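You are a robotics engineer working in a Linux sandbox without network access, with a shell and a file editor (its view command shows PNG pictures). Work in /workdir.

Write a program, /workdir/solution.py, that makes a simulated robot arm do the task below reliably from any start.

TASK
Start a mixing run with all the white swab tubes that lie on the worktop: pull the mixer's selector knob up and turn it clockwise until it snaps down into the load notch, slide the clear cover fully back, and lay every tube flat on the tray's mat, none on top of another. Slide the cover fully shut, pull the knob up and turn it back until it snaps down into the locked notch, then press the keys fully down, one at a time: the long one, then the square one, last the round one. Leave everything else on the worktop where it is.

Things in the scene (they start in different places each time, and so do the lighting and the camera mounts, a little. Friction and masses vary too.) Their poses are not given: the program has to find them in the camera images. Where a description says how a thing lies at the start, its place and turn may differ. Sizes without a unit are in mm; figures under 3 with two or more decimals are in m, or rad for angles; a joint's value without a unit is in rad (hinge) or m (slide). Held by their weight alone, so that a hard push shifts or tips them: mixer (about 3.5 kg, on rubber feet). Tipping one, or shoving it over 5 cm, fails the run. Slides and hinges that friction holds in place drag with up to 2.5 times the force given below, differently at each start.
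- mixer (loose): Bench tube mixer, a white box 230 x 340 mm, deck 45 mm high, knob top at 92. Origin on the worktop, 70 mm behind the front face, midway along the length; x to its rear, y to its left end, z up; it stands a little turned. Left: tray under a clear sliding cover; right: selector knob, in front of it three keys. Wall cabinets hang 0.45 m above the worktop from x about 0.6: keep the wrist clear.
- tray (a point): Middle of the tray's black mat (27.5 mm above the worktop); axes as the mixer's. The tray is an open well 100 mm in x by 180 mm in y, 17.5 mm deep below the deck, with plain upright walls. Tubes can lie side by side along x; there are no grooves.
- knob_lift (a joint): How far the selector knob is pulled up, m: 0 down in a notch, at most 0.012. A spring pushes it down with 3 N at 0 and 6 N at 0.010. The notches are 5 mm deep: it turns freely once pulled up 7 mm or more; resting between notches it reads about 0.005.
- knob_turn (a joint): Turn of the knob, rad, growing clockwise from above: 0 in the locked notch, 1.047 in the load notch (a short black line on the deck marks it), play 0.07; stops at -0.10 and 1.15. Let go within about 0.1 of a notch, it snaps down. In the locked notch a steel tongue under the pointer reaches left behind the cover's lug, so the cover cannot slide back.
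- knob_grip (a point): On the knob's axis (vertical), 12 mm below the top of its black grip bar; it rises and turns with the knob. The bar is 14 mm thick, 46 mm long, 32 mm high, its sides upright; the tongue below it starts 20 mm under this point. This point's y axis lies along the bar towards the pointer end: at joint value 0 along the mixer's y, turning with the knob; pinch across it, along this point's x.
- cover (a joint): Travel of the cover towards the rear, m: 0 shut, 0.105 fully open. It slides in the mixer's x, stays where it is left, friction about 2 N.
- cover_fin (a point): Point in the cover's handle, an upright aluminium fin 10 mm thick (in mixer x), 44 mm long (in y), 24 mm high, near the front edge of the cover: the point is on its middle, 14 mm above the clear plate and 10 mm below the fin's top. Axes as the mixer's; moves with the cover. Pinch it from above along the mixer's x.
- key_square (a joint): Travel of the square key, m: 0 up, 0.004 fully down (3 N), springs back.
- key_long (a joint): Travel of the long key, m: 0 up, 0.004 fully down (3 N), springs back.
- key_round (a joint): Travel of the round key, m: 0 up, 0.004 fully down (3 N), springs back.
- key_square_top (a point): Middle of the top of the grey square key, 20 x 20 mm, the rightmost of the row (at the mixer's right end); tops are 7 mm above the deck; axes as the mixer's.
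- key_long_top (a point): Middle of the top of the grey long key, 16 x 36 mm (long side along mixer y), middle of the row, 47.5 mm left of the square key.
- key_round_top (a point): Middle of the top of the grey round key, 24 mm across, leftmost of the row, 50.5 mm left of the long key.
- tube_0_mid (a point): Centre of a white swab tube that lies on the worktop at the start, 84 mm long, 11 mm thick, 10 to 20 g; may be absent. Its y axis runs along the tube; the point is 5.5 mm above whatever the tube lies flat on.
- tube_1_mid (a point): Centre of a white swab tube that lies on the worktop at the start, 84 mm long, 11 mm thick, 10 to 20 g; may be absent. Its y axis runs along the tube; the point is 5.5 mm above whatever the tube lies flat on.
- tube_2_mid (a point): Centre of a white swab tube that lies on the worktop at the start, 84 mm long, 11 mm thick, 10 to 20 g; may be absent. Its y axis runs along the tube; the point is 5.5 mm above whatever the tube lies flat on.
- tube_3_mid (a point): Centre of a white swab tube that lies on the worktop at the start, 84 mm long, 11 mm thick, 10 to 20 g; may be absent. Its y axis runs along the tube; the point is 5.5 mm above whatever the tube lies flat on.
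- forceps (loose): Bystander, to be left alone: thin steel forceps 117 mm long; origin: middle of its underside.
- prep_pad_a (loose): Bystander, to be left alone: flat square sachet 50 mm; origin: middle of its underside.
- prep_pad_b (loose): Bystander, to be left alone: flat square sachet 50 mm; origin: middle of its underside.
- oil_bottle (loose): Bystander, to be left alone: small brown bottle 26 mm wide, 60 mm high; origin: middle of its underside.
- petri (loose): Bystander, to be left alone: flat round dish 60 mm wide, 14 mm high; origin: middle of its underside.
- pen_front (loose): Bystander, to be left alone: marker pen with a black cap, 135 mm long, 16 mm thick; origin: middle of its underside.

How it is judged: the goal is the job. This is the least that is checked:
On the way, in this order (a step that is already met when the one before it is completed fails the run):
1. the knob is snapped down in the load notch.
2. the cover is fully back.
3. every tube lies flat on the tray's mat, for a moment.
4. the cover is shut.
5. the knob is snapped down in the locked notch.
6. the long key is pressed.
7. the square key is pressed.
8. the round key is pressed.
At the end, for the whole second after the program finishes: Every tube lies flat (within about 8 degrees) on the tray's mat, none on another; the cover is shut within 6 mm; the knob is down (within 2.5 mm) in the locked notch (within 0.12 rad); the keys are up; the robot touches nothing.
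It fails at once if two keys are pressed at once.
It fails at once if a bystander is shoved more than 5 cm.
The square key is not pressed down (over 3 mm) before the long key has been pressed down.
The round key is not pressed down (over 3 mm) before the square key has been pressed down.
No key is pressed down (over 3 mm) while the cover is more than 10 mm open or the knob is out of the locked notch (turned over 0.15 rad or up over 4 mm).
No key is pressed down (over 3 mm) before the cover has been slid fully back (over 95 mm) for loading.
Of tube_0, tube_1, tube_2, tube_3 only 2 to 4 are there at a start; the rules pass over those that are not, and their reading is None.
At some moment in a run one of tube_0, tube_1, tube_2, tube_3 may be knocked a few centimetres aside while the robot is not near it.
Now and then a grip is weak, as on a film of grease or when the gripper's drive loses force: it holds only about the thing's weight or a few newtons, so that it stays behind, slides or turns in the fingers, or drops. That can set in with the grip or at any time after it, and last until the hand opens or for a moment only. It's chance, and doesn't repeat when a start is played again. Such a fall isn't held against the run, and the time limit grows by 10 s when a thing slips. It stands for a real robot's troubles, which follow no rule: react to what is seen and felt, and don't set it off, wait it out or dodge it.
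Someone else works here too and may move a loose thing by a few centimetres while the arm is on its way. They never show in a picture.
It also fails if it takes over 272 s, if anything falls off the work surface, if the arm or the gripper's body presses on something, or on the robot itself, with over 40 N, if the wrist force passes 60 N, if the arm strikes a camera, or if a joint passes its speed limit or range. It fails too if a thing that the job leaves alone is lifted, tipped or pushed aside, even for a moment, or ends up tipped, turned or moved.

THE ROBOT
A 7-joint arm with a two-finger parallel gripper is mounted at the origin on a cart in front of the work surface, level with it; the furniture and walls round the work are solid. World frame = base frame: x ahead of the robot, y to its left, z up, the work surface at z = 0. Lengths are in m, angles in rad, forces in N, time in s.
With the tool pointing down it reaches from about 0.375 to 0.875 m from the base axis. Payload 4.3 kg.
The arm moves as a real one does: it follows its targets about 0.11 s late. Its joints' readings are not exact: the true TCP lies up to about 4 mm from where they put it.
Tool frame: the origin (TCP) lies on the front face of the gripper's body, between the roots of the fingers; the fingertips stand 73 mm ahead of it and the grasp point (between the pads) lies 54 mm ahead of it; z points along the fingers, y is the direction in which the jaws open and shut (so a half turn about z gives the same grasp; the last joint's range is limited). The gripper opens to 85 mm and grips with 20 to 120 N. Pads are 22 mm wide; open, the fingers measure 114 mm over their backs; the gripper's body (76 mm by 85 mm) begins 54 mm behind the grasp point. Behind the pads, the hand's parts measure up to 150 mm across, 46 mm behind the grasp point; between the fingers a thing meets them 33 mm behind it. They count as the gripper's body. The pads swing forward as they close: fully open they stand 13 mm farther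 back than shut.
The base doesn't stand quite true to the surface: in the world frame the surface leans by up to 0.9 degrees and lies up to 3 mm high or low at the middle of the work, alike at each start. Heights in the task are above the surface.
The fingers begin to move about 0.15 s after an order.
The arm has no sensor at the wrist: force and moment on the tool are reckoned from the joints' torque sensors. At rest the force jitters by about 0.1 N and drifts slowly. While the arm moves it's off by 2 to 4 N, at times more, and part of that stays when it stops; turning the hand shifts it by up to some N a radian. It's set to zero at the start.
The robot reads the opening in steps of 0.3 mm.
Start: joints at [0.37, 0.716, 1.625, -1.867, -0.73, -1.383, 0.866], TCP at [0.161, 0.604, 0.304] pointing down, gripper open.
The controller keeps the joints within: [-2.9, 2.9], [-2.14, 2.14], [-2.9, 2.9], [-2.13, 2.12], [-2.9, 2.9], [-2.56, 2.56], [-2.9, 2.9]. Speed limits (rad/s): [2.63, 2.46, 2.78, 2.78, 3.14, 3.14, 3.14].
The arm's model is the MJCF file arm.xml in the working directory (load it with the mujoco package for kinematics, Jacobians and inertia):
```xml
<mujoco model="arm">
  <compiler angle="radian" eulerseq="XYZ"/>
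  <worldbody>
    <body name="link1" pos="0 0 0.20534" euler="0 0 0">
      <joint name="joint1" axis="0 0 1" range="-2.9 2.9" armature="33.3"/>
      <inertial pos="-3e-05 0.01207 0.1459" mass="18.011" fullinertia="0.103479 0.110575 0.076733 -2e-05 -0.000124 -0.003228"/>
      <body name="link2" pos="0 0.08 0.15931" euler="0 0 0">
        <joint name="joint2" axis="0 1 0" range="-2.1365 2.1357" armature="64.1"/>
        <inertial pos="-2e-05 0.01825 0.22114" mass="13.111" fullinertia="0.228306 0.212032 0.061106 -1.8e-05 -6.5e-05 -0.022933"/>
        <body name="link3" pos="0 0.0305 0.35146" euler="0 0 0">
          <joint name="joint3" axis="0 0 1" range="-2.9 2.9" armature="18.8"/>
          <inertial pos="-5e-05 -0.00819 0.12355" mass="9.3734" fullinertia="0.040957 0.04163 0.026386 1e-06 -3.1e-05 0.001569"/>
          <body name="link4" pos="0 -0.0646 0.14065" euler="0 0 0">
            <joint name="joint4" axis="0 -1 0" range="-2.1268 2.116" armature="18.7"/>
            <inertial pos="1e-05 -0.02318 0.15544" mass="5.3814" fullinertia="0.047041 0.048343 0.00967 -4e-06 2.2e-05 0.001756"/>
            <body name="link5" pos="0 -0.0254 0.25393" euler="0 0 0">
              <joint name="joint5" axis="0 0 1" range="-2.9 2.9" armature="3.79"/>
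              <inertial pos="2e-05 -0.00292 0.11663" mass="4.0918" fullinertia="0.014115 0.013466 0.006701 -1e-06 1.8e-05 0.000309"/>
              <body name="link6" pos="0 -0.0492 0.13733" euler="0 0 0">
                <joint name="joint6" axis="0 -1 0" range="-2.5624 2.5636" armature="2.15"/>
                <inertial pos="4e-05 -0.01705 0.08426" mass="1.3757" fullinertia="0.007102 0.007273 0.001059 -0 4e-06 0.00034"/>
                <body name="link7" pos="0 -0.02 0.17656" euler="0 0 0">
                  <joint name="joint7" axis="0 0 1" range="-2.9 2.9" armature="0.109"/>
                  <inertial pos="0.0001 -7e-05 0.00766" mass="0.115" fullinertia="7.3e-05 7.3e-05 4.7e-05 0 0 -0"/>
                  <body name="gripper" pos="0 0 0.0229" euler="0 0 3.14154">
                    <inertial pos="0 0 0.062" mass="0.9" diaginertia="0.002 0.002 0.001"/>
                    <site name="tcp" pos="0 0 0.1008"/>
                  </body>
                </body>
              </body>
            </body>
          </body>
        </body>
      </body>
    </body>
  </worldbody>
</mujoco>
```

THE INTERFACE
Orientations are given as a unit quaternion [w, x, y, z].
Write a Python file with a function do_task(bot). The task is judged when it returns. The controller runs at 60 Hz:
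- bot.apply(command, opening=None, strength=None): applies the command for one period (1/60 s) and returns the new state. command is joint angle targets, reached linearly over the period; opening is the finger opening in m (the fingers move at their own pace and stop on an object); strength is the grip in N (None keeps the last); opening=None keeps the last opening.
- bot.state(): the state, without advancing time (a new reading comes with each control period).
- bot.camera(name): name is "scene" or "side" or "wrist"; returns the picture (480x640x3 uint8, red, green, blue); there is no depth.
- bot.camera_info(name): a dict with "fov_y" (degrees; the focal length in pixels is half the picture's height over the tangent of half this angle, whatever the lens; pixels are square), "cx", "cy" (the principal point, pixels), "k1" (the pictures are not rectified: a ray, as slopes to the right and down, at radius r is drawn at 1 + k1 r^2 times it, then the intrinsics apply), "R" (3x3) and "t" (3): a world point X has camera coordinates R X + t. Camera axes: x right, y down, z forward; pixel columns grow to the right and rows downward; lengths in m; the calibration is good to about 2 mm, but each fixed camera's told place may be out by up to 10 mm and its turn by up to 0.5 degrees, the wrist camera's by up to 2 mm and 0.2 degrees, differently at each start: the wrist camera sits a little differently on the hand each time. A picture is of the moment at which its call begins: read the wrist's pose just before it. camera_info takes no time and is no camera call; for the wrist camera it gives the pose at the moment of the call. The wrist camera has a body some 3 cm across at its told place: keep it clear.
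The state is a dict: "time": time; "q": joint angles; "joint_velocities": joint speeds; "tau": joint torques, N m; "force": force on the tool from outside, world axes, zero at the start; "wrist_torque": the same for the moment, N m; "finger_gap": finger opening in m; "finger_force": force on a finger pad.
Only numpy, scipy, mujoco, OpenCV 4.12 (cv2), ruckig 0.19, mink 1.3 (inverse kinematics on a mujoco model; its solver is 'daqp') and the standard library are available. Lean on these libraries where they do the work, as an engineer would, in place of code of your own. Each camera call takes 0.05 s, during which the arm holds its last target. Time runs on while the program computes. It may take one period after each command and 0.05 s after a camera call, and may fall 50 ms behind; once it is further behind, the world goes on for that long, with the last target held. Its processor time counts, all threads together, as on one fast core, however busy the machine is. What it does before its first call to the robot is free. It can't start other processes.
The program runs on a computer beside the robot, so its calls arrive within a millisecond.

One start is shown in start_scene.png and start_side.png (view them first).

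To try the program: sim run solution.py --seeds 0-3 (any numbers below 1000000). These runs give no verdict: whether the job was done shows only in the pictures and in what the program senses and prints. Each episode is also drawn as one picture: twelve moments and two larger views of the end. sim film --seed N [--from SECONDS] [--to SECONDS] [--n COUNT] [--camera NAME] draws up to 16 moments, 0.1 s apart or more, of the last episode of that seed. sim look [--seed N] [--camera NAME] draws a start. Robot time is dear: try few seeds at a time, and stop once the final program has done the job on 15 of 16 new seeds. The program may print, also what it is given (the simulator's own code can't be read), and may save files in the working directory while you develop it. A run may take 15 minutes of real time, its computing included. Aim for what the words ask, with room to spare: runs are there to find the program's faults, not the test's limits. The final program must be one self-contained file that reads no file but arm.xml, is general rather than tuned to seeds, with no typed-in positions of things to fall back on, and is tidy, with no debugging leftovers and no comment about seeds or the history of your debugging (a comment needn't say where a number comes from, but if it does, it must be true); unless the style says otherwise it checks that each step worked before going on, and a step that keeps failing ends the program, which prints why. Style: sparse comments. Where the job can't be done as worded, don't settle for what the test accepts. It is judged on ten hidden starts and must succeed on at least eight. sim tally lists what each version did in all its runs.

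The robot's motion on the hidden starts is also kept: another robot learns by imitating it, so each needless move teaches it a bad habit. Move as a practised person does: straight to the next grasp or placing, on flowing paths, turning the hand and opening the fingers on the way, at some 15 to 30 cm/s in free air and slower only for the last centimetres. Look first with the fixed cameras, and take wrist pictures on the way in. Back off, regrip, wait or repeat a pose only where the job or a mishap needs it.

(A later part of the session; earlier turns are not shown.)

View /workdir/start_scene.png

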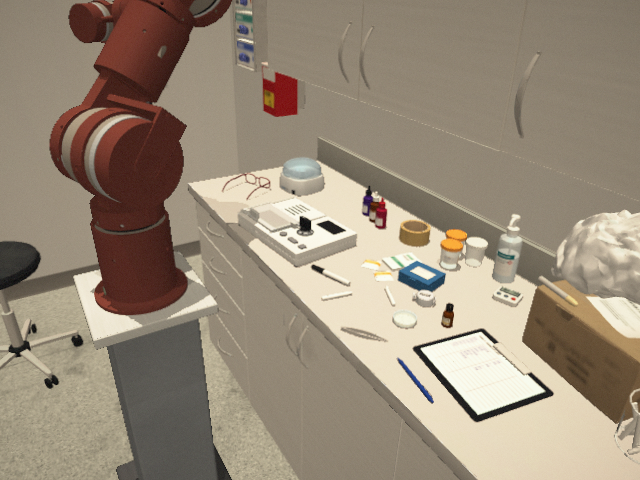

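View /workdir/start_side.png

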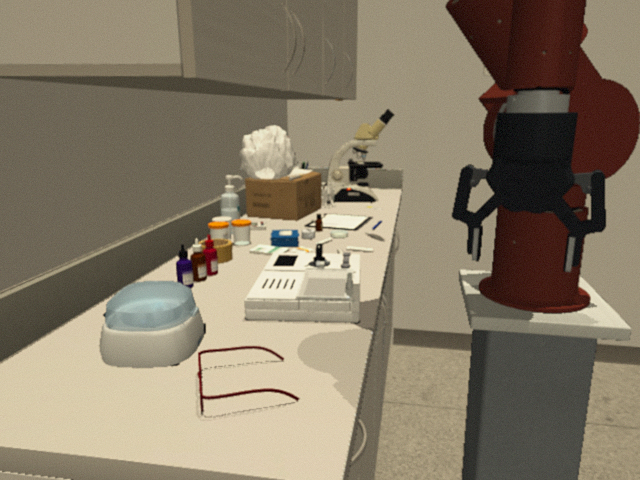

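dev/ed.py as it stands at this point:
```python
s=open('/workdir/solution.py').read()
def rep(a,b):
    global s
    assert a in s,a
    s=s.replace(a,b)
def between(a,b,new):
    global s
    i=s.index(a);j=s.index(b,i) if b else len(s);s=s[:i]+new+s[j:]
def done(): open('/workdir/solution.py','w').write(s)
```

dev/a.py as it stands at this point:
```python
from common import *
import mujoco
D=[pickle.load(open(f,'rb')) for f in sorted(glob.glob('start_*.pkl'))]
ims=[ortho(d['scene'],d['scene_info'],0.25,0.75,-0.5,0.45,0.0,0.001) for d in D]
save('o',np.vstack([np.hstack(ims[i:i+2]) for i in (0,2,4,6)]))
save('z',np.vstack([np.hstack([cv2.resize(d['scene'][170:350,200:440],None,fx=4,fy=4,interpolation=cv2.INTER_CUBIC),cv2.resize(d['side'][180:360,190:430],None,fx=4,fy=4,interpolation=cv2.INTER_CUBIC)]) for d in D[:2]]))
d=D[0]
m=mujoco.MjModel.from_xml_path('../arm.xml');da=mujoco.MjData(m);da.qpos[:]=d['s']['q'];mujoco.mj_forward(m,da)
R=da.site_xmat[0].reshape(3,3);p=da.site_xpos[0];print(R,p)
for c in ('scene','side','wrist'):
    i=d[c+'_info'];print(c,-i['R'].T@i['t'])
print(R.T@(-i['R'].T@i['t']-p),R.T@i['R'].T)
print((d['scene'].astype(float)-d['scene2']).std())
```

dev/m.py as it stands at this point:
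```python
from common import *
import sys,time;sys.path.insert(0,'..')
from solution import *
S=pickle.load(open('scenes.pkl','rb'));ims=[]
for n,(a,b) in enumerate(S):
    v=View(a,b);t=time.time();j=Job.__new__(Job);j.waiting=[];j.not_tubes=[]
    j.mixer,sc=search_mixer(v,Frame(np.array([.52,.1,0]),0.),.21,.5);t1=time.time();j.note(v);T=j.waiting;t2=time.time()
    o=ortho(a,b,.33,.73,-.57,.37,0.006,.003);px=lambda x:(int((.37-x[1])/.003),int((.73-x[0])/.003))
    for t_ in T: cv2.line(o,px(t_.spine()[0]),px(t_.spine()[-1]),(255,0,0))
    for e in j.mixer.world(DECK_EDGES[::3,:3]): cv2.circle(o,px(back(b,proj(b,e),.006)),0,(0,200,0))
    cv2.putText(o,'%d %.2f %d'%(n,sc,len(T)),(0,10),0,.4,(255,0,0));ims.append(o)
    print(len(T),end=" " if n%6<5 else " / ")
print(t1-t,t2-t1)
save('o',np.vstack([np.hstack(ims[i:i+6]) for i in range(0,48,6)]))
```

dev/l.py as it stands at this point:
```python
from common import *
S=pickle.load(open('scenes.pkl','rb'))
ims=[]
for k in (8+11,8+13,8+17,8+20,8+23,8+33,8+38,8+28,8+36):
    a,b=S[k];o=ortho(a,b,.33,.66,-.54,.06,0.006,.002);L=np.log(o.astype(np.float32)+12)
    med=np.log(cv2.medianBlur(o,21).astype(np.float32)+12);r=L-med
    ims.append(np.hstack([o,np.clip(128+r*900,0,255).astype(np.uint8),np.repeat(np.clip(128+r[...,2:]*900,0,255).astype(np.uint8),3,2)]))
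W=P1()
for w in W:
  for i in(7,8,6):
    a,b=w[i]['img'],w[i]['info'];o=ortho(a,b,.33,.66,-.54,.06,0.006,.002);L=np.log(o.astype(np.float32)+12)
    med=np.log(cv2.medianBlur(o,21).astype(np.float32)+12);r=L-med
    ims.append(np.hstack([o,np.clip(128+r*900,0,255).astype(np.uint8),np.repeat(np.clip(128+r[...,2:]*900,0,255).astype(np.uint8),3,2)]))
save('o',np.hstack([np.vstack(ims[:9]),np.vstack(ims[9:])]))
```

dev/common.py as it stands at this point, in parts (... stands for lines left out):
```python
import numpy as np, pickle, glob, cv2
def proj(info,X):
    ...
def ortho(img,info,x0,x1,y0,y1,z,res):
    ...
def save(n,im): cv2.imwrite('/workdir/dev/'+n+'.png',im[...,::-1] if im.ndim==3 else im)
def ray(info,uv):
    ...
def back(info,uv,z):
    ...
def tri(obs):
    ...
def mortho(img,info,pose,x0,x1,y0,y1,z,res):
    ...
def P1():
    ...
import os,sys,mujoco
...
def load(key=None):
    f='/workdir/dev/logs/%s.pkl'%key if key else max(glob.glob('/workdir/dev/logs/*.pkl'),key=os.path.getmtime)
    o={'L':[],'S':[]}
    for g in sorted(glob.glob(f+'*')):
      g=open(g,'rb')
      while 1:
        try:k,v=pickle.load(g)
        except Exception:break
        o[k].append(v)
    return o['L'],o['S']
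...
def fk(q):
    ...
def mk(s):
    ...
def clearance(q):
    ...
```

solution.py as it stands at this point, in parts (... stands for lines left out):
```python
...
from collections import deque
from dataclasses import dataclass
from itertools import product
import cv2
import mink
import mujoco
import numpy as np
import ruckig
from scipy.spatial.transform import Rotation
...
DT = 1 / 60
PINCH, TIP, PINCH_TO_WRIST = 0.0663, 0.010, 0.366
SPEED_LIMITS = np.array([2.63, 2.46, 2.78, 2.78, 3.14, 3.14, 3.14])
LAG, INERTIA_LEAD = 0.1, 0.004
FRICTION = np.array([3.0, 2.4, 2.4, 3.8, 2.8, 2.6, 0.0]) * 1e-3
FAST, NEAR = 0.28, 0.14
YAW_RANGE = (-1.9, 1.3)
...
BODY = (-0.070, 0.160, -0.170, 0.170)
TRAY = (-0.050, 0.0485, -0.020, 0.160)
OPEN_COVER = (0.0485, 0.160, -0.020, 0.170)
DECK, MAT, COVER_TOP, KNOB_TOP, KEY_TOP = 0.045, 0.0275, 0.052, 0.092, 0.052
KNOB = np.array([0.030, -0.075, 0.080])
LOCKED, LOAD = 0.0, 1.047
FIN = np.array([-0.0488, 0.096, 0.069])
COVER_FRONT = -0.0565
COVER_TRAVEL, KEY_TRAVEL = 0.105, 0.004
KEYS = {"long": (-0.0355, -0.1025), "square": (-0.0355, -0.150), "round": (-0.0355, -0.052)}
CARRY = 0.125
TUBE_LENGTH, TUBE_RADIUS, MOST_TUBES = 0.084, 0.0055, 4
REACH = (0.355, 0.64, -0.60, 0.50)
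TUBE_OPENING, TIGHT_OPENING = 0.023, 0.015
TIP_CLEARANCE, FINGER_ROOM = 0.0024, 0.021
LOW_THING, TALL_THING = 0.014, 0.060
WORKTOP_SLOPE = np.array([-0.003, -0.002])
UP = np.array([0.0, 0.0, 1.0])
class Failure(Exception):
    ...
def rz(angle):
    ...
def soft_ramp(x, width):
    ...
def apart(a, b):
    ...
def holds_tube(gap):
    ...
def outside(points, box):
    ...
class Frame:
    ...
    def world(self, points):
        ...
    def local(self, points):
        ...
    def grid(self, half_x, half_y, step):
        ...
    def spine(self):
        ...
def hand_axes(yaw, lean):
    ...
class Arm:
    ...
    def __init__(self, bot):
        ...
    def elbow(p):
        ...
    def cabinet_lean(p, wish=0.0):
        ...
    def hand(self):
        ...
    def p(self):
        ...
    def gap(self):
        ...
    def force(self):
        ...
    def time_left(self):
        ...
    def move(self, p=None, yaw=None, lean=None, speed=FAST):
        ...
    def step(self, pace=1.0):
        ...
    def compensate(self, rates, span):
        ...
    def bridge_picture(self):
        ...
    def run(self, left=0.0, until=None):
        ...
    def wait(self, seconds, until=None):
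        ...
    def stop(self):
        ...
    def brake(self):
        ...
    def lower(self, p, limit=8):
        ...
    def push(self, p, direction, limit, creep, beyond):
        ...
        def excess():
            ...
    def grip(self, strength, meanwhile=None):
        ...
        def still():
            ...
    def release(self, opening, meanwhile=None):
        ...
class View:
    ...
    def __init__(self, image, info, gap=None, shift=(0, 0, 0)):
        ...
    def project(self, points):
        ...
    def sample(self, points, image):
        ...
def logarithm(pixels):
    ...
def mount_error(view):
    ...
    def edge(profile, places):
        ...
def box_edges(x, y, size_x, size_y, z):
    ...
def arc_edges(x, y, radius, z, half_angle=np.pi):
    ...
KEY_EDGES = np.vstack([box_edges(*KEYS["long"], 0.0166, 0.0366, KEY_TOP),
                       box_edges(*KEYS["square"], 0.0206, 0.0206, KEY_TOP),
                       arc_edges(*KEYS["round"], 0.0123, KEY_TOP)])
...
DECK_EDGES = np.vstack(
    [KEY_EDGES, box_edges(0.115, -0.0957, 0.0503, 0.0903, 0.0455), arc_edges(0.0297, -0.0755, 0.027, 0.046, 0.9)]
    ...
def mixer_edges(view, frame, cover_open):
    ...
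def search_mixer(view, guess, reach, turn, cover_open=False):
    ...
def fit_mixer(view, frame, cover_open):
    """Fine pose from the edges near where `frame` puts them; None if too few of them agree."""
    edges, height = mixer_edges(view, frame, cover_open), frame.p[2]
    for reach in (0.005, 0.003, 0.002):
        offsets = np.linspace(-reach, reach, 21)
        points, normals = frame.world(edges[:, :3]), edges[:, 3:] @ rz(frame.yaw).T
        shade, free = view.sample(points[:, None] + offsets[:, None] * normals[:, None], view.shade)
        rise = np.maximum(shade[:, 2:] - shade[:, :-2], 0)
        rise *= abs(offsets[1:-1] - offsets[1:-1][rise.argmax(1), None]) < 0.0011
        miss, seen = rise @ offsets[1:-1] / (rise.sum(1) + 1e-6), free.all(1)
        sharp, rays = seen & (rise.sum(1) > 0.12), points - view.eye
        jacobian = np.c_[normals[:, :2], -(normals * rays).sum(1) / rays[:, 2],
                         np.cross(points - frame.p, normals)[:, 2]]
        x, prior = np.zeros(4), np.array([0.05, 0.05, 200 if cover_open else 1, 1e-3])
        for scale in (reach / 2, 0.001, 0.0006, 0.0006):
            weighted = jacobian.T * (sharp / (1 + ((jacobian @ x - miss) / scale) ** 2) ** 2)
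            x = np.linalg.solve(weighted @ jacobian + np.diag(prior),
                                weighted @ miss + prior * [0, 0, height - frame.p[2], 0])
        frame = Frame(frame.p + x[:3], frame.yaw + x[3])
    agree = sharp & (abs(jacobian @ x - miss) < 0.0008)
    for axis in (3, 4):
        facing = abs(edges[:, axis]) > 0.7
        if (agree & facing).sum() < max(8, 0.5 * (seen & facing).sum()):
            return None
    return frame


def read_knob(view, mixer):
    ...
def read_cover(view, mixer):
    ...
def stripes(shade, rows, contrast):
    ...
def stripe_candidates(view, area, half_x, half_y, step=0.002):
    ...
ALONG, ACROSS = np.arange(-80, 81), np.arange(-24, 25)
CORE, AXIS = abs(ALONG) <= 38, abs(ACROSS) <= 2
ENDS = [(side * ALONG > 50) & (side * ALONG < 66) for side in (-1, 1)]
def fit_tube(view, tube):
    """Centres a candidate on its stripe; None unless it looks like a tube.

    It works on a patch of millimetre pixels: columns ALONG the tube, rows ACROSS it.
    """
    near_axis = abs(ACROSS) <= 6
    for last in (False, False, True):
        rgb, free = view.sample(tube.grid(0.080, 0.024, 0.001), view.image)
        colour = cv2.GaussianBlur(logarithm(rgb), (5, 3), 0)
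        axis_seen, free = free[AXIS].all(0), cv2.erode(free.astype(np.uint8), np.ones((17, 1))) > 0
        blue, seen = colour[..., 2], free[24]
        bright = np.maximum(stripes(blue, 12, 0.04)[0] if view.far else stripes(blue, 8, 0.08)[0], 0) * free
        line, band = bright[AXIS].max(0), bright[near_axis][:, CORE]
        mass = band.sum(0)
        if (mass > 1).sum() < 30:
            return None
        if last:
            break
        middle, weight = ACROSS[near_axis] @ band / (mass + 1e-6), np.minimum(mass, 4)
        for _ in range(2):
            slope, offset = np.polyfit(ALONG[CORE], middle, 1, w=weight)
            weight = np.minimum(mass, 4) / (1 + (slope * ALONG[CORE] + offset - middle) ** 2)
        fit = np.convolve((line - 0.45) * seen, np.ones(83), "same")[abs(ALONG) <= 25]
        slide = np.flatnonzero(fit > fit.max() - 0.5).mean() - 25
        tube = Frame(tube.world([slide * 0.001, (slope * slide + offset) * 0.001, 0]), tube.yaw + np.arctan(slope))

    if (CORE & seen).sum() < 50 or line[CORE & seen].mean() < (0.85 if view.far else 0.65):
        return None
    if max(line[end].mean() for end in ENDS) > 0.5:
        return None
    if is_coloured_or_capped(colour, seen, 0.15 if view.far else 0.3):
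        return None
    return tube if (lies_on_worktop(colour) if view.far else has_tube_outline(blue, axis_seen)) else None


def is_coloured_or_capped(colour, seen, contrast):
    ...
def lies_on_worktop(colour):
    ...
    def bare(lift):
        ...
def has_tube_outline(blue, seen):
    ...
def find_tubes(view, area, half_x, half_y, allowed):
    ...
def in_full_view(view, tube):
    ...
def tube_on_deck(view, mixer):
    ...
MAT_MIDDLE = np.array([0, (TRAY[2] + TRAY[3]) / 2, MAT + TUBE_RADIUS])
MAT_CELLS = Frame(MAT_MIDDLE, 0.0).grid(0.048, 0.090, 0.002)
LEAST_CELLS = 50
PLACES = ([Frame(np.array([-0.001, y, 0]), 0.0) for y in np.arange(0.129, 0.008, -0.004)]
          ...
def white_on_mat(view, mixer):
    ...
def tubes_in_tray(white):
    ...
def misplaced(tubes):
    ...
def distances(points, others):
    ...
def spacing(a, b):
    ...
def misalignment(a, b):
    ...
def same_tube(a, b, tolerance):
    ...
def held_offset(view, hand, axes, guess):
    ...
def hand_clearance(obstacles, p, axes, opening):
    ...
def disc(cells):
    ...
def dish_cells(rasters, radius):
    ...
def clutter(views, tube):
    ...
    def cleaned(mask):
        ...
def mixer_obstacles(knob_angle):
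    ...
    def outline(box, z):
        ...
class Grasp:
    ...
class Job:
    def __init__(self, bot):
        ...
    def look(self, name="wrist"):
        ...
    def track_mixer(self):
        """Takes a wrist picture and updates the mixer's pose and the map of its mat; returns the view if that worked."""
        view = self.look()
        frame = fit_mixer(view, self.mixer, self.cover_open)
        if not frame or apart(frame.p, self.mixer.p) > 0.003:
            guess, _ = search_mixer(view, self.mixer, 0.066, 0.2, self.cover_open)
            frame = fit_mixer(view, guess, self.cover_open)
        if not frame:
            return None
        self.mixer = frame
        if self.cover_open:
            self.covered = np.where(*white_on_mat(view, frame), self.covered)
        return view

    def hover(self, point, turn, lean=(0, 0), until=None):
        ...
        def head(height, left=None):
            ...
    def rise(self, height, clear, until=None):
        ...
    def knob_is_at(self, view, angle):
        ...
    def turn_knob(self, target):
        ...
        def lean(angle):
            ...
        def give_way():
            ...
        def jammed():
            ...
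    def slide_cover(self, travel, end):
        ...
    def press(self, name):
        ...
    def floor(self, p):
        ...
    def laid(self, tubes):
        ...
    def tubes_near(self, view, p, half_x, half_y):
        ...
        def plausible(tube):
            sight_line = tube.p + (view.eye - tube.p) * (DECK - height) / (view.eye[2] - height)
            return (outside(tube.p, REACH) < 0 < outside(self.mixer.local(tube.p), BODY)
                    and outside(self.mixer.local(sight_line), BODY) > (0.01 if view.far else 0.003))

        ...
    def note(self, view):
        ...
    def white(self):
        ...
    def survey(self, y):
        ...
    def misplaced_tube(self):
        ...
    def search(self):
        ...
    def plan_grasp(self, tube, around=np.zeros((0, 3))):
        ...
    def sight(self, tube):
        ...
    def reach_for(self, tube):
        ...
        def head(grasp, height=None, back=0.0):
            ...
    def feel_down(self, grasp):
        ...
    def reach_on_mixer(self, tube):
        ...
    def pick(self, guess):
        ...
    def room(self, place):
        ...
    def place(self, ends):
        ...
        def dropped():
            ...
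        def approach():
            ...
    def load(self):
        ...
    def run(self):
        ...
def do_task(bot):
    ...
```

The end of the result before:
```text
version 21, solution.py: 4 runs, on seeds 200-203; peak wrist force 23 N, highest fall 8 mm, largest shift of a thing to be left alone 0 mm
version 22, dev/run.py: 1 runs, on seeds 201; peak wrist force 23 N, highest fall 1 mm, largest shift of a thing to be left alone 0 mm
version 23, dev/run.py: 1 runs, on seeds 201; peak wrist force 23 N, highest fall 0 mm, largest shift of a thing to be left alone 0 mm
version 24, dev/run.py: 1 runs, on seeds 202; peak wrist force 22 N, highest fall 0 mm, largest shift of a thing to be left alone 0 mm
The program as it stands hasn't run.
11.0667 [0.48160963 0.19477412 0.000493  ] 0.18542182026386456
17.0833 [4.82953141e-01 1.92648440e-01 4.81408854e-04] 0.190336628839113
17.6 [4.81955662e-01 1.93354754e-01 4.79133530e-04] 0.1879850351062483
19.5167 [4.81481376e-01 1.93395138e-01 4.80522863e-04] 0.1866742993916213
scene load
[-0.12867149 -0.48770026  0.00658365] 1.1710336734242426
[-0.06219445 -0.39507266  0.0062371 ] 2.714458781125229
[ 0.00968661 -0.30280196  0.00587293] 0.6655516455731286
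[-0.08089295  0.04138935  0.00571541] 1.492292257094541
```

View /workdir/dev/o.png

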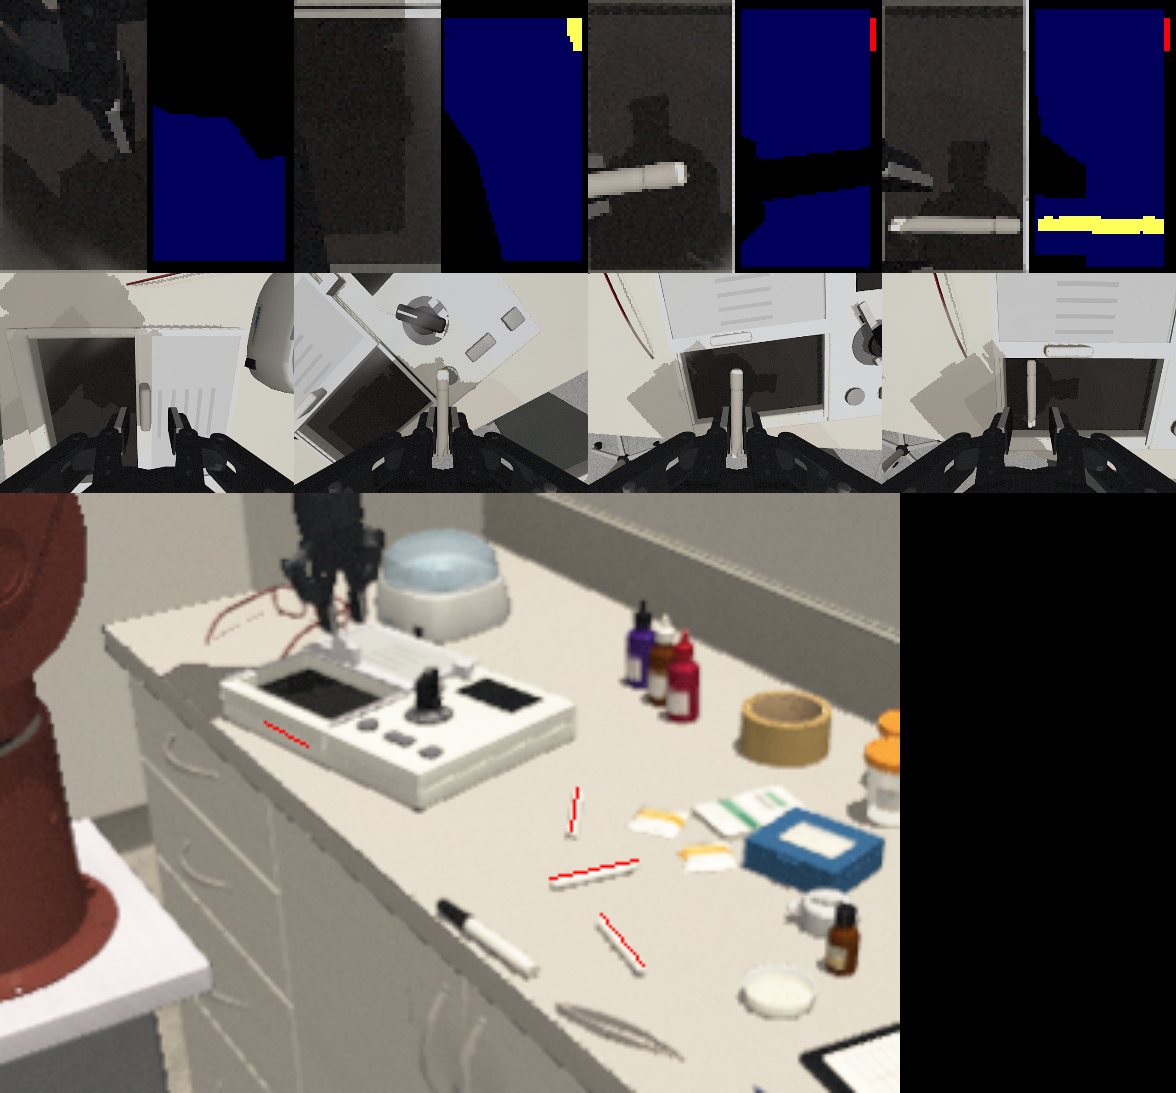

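```bash
cd /workdir/dev && python - <<'EOF'
from common import *
import solution as X,collections
R=collections.defaultdict(list)
for key in '4757494 4804404 4819787 4760730 4866846 4805386 4871453 4749319 4844018 4687590 e3'.split():
  L,S=load(key)
  for s,n in zip(S[2:],S[3:]):
    if s['cam']=='wrist' and s['open'] and 'track_mixer' in s['where']:
        R[s['where'][-36:]+('+' if n['where']==s['where'] else '')].append(round(1e3*X.outside(X.Frame(*s['mixer']).local(mk(s).eye),X.TRAY)))
for k,v in R.items():print(k,sorted(v))
EOF
grep -n "def track_mixer" -A3 ../solution.py
```

```text
slide_cover/track_mixer [7, 9, 9, 10, 10, 10, 10, 10, 10, 10, 11, 11, 11, 13, 14, 16]
load/place/hover/track_mixer+ [22, 35, 38, 51, 57, 60, 67, 100]
load/place/hover/track_mixer [19, 20, 22, 24, 25, 25, 26, 27]
load/place/track_mixer [1, 1, 2, 21, 23, 23, 23, 23, 24, 24, 24, 24, 24, 24, 24, 24, 24, 24, 25, 25, 25, 26, 26, 26, 26, 26, 26, 40, 40]
slide_cover/hover/track_mixer+ [-5, 4, 4, 28, 29, 30, 31, 31, 31, 31, 32]
slide_cover/hover/track_mixer [3, 3, 7, 7, 7, 8, 8, 8, 8, 9, 9, 9, 11, 13, 13, 16]
oad/place/approach/hover/track_mixer+ [17, 19, 19, 19, 23, 24, 24, 25, 25, 26, 26, 26, 28, 33, 36, 40, 52, 54, 55, 60, 60, 64, 65, 68, 74, 76, 78, 96, 102, 109, 123, 130, 137]
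oad/place/approach/hover/track_mixer [-13, -7, -6, 15, 16, 18, 19, 19, 19, 20, 21, 23, 23, 23, 24, 25, 26, 26, 26, 26, 27, 28, 29, 31, 31, 34, 41, 72, 72]
load/search/check_tray/track_mixer [0, 0, 0, 0, 5, 5]
load/place/check_tray/track_mixer [23, 23, 24, 24]
808:    def track_mixer(self):
809-        """Takes a wrist picture and updates the mixer's pose and the map of its mat; returns the view if that worked."""
810-        view = self.look()
811-        frame = fit_mixer(view, self.mixer, self.cover_open)
```

```bash
cd /workdir/dev && cat > e13.py <<'EOF'
from ed import *
rep('''    def track_mixer(self):
        """Takes a wrist picture and updates the mixer's pose and the map of its mat; returns the view if that worked."""
''','''    def track_mixer(self, blurred=False):
        """Updates the mixer's pose and the map of its mat from a wrist picture; returns the view if that worked."""
''')
rep('''        if self.cover_open:
            self.covered = np.where''','''        if self.cover_open and not blurred:
            self.covered = np.where''')
rep('''                return None
            self.track_mixer()
        for attempt''','''                return None
            self.track_mixer(blurred=True)
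        for attempt''')
rep('''            return (outside(tube.p, REACH) < 0 < outside(self.mixer.local(tube.p), BODY)
''','''            return (outside(tube.p, REACH) < 0
                    and outside(self.mixer.local(tube.p), BODY) > (0.03 if view.far else 0)
''')
done()
EOF
python e13.py; python m.py; cd ..; awk 'length>120{print FILENAME": "FNR}' solution.py;  sim run solution.py --seeds 204-208; sim tally | tail -1
```

```text
3 4 4 4 3 2 / 2 4 3 4 3 4 / 2 2 2 4 4 2 / 3 5 3 2 2 3 / 3 4 3 2 2 3 / 4 3 3 4 3 4 / 4 3 4 3 3 4 / 3 3 2 4 4 4 / 0.2548074722290039 0.0615689754486084
seed 204: ran (56.66 s, 0.26 s of it while the program computed)
  peaks (forces smoothed over 0.04 s; joint_speed as a share of its limit): {'wrist_N': 19.28, 'joint_speed': 0.48}; upsets: ['tube_0 knocked at 28.3 s']
seed 205: ran (68.64 s, 0.19 s of it while the program computed)
  peaks (forces smoothed over 0.04 s; joint_speed as a share of its limit): {'wrist_N': 23.01, 'joint_speed': 0.65}; upsets: ['tube_0 knocked at 13.0 s', 'tube_0 was moved 21 mm at 16.7 s']
  printed:
    no tube here after all
seed 206: ran (66.38 s, 0.19 s of it while the program computed)
  peaks (forces smoothed over 0.04 s; joint_speed as a share of its limit): {'wrist_N': 20.91, 'joint_speed': 0.53}; upsets: ['tube_0 was moved 22 mm at 22.2 s', 'tube_2 knocked at 58.0 s']
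seed 207: ran (75.45 s, 0.22 s of it while the program computed)
  peaks (forces smoothed over 0.04 s; joint_speed as a share of its limit): {'wrist_N': 23.24, 'joint_speed': 0.49}; upsets: ['tube_0 was moved 16 mm at 2.9 s', 'tube_2 knocked at 44.6 s']
  printed:
    no tube here after all
    no tube here after all
    no tube here after all
    no tube here after all
    no tube here after all
    no tube here after all
    no tube here after all
    no tube here after all
    no tube here after all
seed 208: ran (46.28 s, 0.21 s of it while the program computed)
  peaks (forces smoothed over 0.04 s; joint_speed as a share of its limit): {'wrist_N': 20.59, 'joint_speed': 0.49}; upsets: ['tube_0 knocked at 32.7 s']
seed 204 drawn, picture: /workdir/pics/film_53_204.png
seed 205 drawn, picture: /workdir/pics/film_53_205.png
seed 206 drawn, picture: /workdir/pics/film_53_206.png
seed 207 drawn, picture: /workdir/pics/film_53_207.png
seed 208 drawn, picture: /workdir/pics/film_53_208.png
5 run
version 25, solution.py as it stands: 5 runs, on seeds 204-208; peak wrist force 23 N, highest fall 1 mm, largest shift of a thing to be left alone 0 mm
```

```bash
cd /workdir/dev && (echo CUT=62; cat cut.py) > h1.py; ./go 207 dev/h1.py; sim film --seed 205 --from 11 --to 35 --n 16 --camera wrist
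```

View /workdir/pics/film_53_207.png

```text
seed 207: ran (63.31 s, 0.19 s of it while the program computed)
  peaks (forces smoothed over 0.04 s; joint_speed as a share of its limit): {'wrist_N': 16.63, 'joint_speed': 0.49}; upsets: ['tube_0 was moved 16 mm at 2.9 s', 'tube_2 knocked at 44.6 s']
  printed:
    log 4963623
    6.9 turn_knob ([0.4663, 0.1628, 0.0006], [[0.48, -0.28], [0.47, -0.14], [0.64, -0.45], [0.53, -0.06]])
    11.2 slide_cover ([0.4642, 0.1634, 0.0001], [[0.48, -0.28], [0.47, -0.14], [0.64, -0.45], [0.53, -0.06]])
    15.0 no tube here after all
    21.4 place (True, [[-0.003, 0.128]], [[0.48, -0.28], [0.64, -0.45]])
    29.7 place (True, [[-0.002, 0.129], [-0.001, 0.098]], [[0.64, -0.45]])
    34.2 no tube here after all
    37.4 no tube here after all
    41.0 no tube here after all
    44.5 no tube here after all
    46.5 no tube here after all
    50.3 no tube here after all
    56.3 slide_cover ([0.4644, 0.1622, -0.0002], [])
    61.4 turn_knob ([0.4659, 0.163, 0.0003], [])
    62.0 Stopped: cut.
    mixer [0.466 0.163 0.   ] 0.18
seed 207 drawn, picture: /workdir/pics/film_54_207.png
1 run
picture: /workdir/dev/pics/part_0_205.png
```

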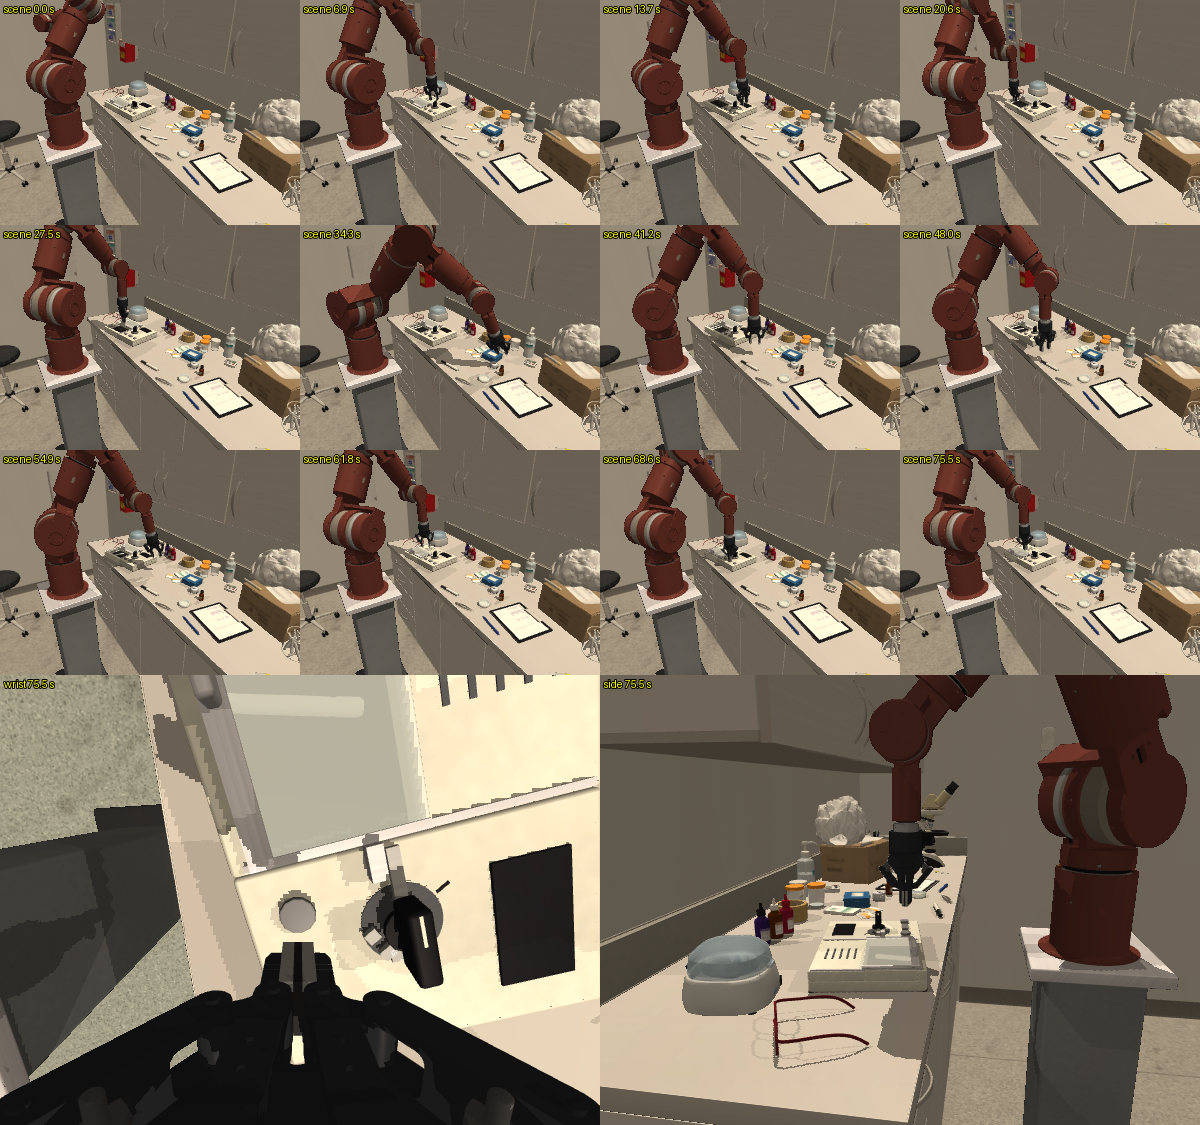

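```bash
cd /workdir/dev && cat > fp.py <<'EOF'
from common import *
import solution as X
T=[]
for key in sys.argv[1:]:
  L,S=load(key)
  for s in S:
    if s['cam']!='scene':continue
    v=mk(s);j=X.Job.__new__(X.Job);j.mixer=X.Frame(*s['mixer']) if s['mixer'] else X.search_mixer(v,X.Frame(np.array([.52,.1,0]),0.),.21,.5)[0];j.waiting=[];j.not_tubes=[];j.note(v)
    im=cv2.resize(v.image[190:370,220:460],None,fx=2,fy=2,interpolation=cv2.INTER_CUBIC)
    for t in j.waiting:
        u,w=v.project(t.spine()[[0,-1]])
        for a,b in zip(u,w):cv2.circle(im,(int((a-219.5)*2),int((b-189.5)*2)),2,(255,0,0),-1)
    cv2.putText(im,'%.1f %d'%(s['s']['time'],len(j.waiting)),(0,12),0,.5,(255,0,0));T.append(im)
T+=[T[0]*0]*(-len(T)%4);save('o',np.vstack([np.hstack(T[i:i+4]) for i in range(0,len(T),4)]))
EOF
python fp.py 4963623
```

View /workdir/dev/o.png

View /workdir/dev/pics/part_0_205.png

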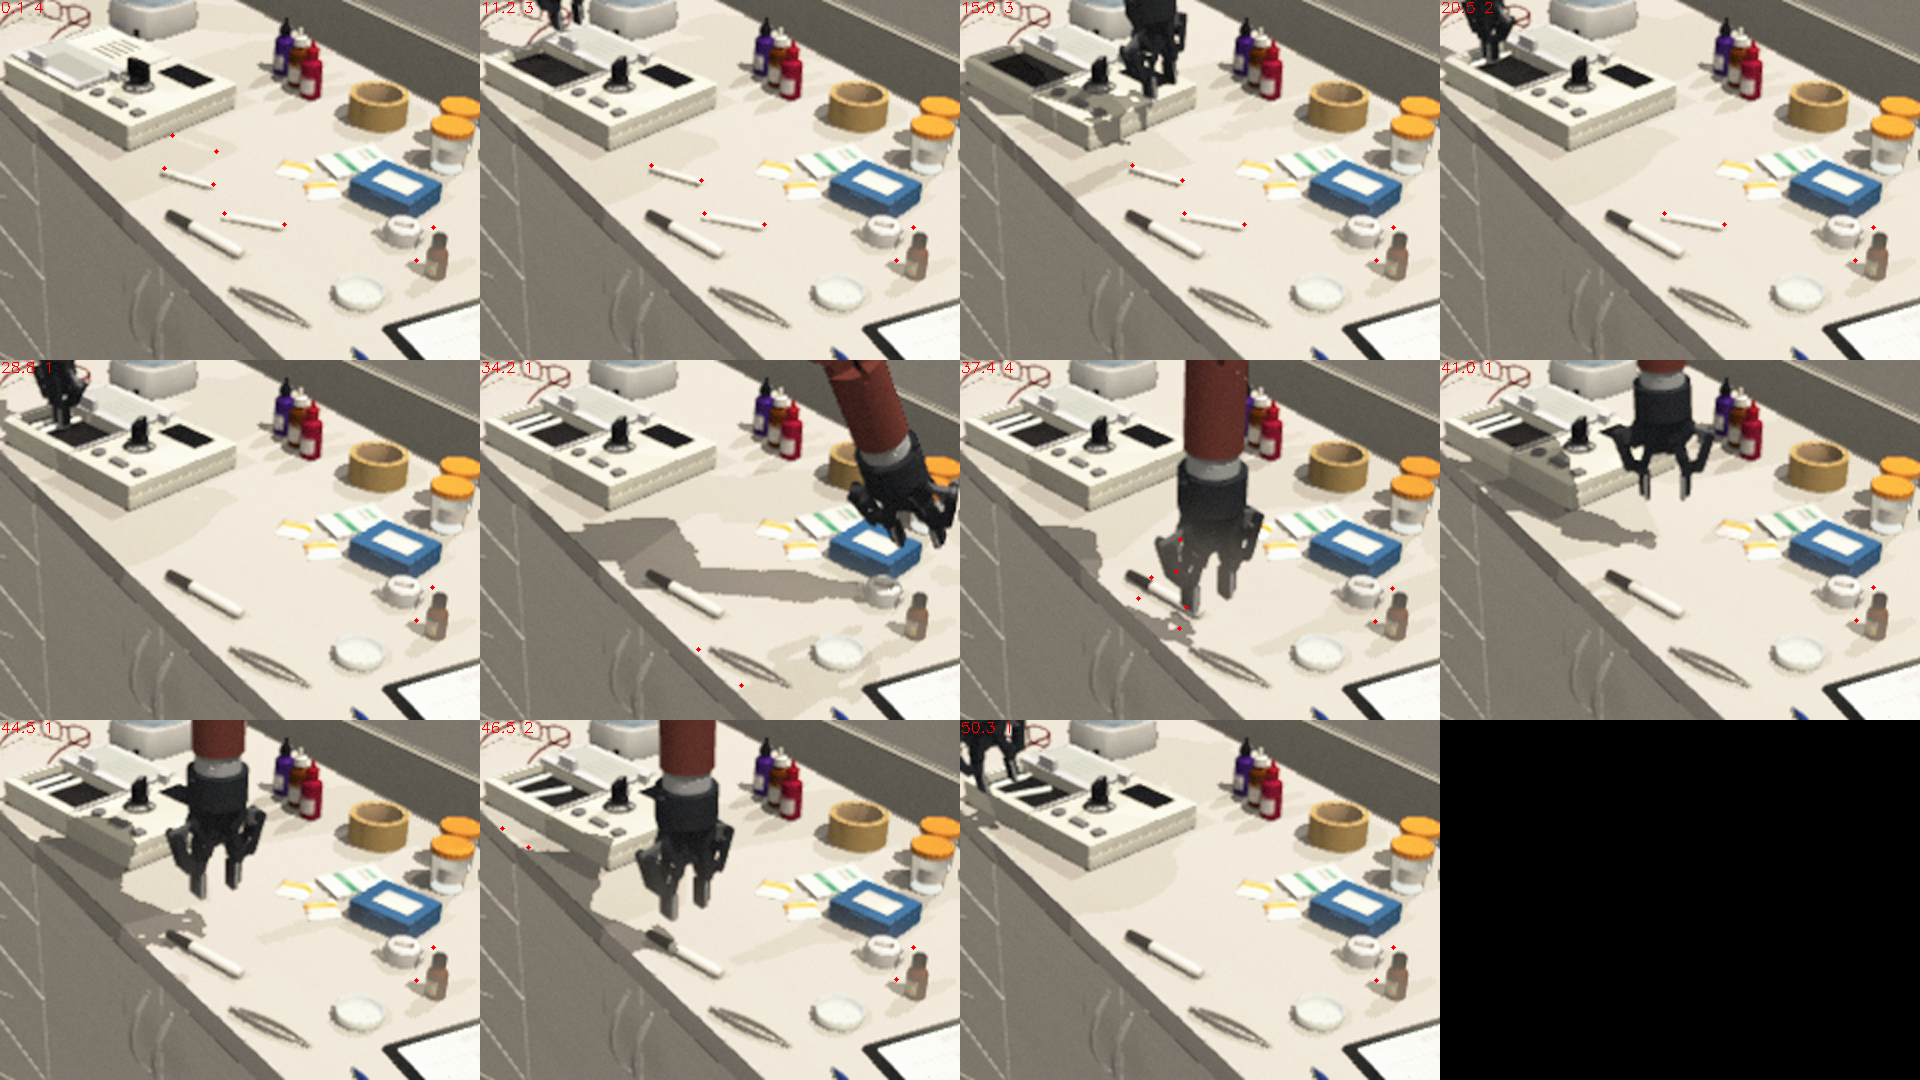

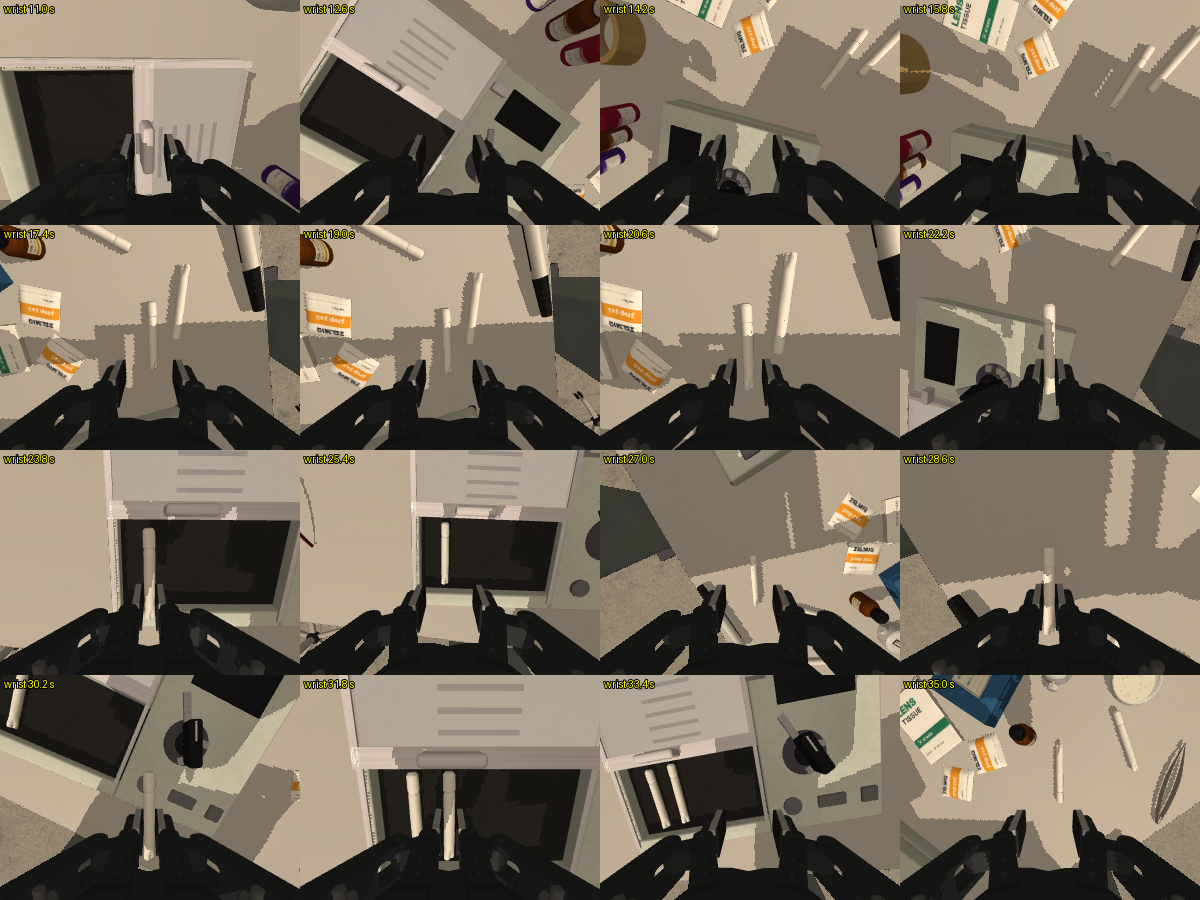

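```bash
cd /workdir/dev && cat > ph.py <<'EOF'
from common import *
import solution as X,glob
R=[]
def add(tag,v,m):
    j=X.Job.__new__(X.Job);j.mixer=m or X.search_mixer(v,X.Frame(np.array([.52,.1,0]),0.),.21,.5)[0];j.waiting=[];j.not_tubes=[];j.note(v)
    for t in j.waiting: R.append(dict(tag=tag,p=t.p,yaw=t.yaw,rgb=v.sample(t.grid(.08,.04,.001),v.image)[0]))
    return len(j.waiting)
for n,(a,b) in enumerate(pickle.load(open('scenes.pkl','rb'))): add('s%d'%n,X.View(a,b),None)
for f in sorted(glob.glob('logs/*.pkl')):
    key=f[5:-4]
    try:L,S=load(key);S[0]['mixer']
    except Exception as e: continue
    print(key,[(round(s['s']['time']),add('%s %.0f'%(key[:4],s['s']['time']),mk(s),s['mixer'] and X.Frame(*s['mixer']))) for s in S if s['cam']=='scene'])
pickle.dump(R,open('far.pkl','wb'));print(len(R))
P=np.array([r['p'] for r in R if r['tag'][0]=='s']);print(np.sort(P[:,0])[[0,1,2,-5,-4,-3,-2,-1]],np.sort(P[:,1])[[0,1,2,-3,-2,-1]])
EOF
python ph.py
cat > ph2.py <<'EOF'
from common import *
import solution as X
R=pickle.load(open('far.pkl','rb'))
for r in R:
    c=cv2.GaussianBlur(X.logarithm(r['rgb']),(5,3),0)[16:65];b=c[...,2];lev=b[X.AXIS].max(0)
    k=np.median(lev[X.CORE]);ring=np.ones(b.shape,bool);ring[15:34,30:131]=False
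    r['f']=((abs(b-k)<.025)&ring).sum()/ring.sum()
    r['hl']=np.median((c[...,2]-c[...,0])[22:27,X.CORE])-np.median((c[...,2]-c[...,0])[ring])
    r['l']=k-np.percentile(b[ring],85)
R.sort(key=lambda r:r['l']);T=[]
for r in R[:96]:
    im=r['rgb'].copy();cv2.putText(im,r['tag'],(0,9),0,.35,(255,0,0));cv2.putText(im,'%d %d %d'%(100*r['l'],100*r['f'],100*r['hl']),(0,78),0,.35,(255,0,0));T.append(im)
save('o',np.vstack([np.hstack(T[i:i+12]) for i in range(0,96,12)]))
EOF
python ph2.py
```

View /workdir/dev/o.png

```text
1 [(0, 4), (16, 4), (26, 3), (37, 2), (48, 1), (52, 1), (62, 0)]
4687590 [(0, 3), (11, 3), (16, 2), (24, 2), (31, 1), (32, 1), (39, 1), (50, 0)]
4702155 [(0, 4), (11, 4), (18, 3), (24, 2), (29, 2), (38, 1), (47, 0)]
4716988 [(0, 3), (11, 3)]
4749319 [(0, 3), (11, 3), (19, 2), (28, 1), (37, 0)]
4757494 [(0, 4), (11, 4), (18, 3), (26, 2), (32, 0), (38, 1), (46, 0)]
4760730 [(0, 2), (11, 2), (18, 1), (27, 0)]
4775157 [(0, 2), (11, 2), (19, 1), (28, 0)]
4804404 [(0, 3), (18, 3), (25, 2), (33, 1), (41, 0)]
4805386 [(0, 3), (11, 2), (19, 1), (29, 0), (38, 0)]
4819787 [(0, 2), (11, 2), (18, 1), (27, 0)]
4844018 [(0, 4), (11, 4), (18, 3), (26, 2), (34, 1), (43, 0)]
4857926 [(0, 3), (11, 3), (19, 2)]
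4866846 [(0, 4), (11, 4), (19, 3), (28, 2), (37, 1), (46, 0)]
4871453 [(0, 4), (11, 4), (18, 3), (25, 2), (34, 1), (43, 0)]
4898421 [(0, 4), (11, 4), (16, 3), (17, 3), (24, 3), (31, 2), (38, 1), (50, 0), (51, 0), (57, 0), (69, 0)]
4963623 [(0, 4), (11, 3), (15, 3), (21, 2), (29, 1), (34, 1), (37, 4), (41, 1), (45, 1), (47, 2), (50, 1)]
d1 [(0, 4), (11, 4), (16, 3), (17, 3), (18, 3), (20, 3), (21, 3), (22, 3)]
d3 [(0, 3), (11, 3), (16, 2), (23, 1), (24, 1), (25, 1), (26, 1), (28, 1), (29, 2), (32, 1), (40, 0)]
e1 [(0, 4), (11, 4), (16, 3), (17, 3), (23, 3), (24, 3), (31, 3), (38, 2)]
e3 [(0, 3), (11, 3), (16, 2), (24, 2), (31, 1), (32, 1), (39, 1), (50, 0)]
f1 [(0, 4), (11, 4), (16, 3), (17, 3), (24, 3), (31, 2), (38, 1), (50, 0), (51, 0), (57, 0), (69, 0)]
o4702155 [(0, 4), (11, 4), (18, 3), (24, 2), (29, 2), (38, 1), (47, 0)]
o4804404 [(0, 3), (23, 3), (33, 2), (43, 1), (44, 1), (45, 1), (52, 1), (58, 1), (64, 1), (71, 1), (77, 1), (83, 1), (89, 1), (95, 1), (102, 1), (108, 1)]
o4898421 [(0, 4), (11, 4), (20, 3), (31, 2), (42, 1)]
500
[0.39198331 0.41162899 0.4122123  0.55455928 0.5596144  0.56097079
 0.57019935 0.62653224] [-0.46733882 -0.46025279 -0.45522289 -0.08297103 -0.07368555 -0.02437544]
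```

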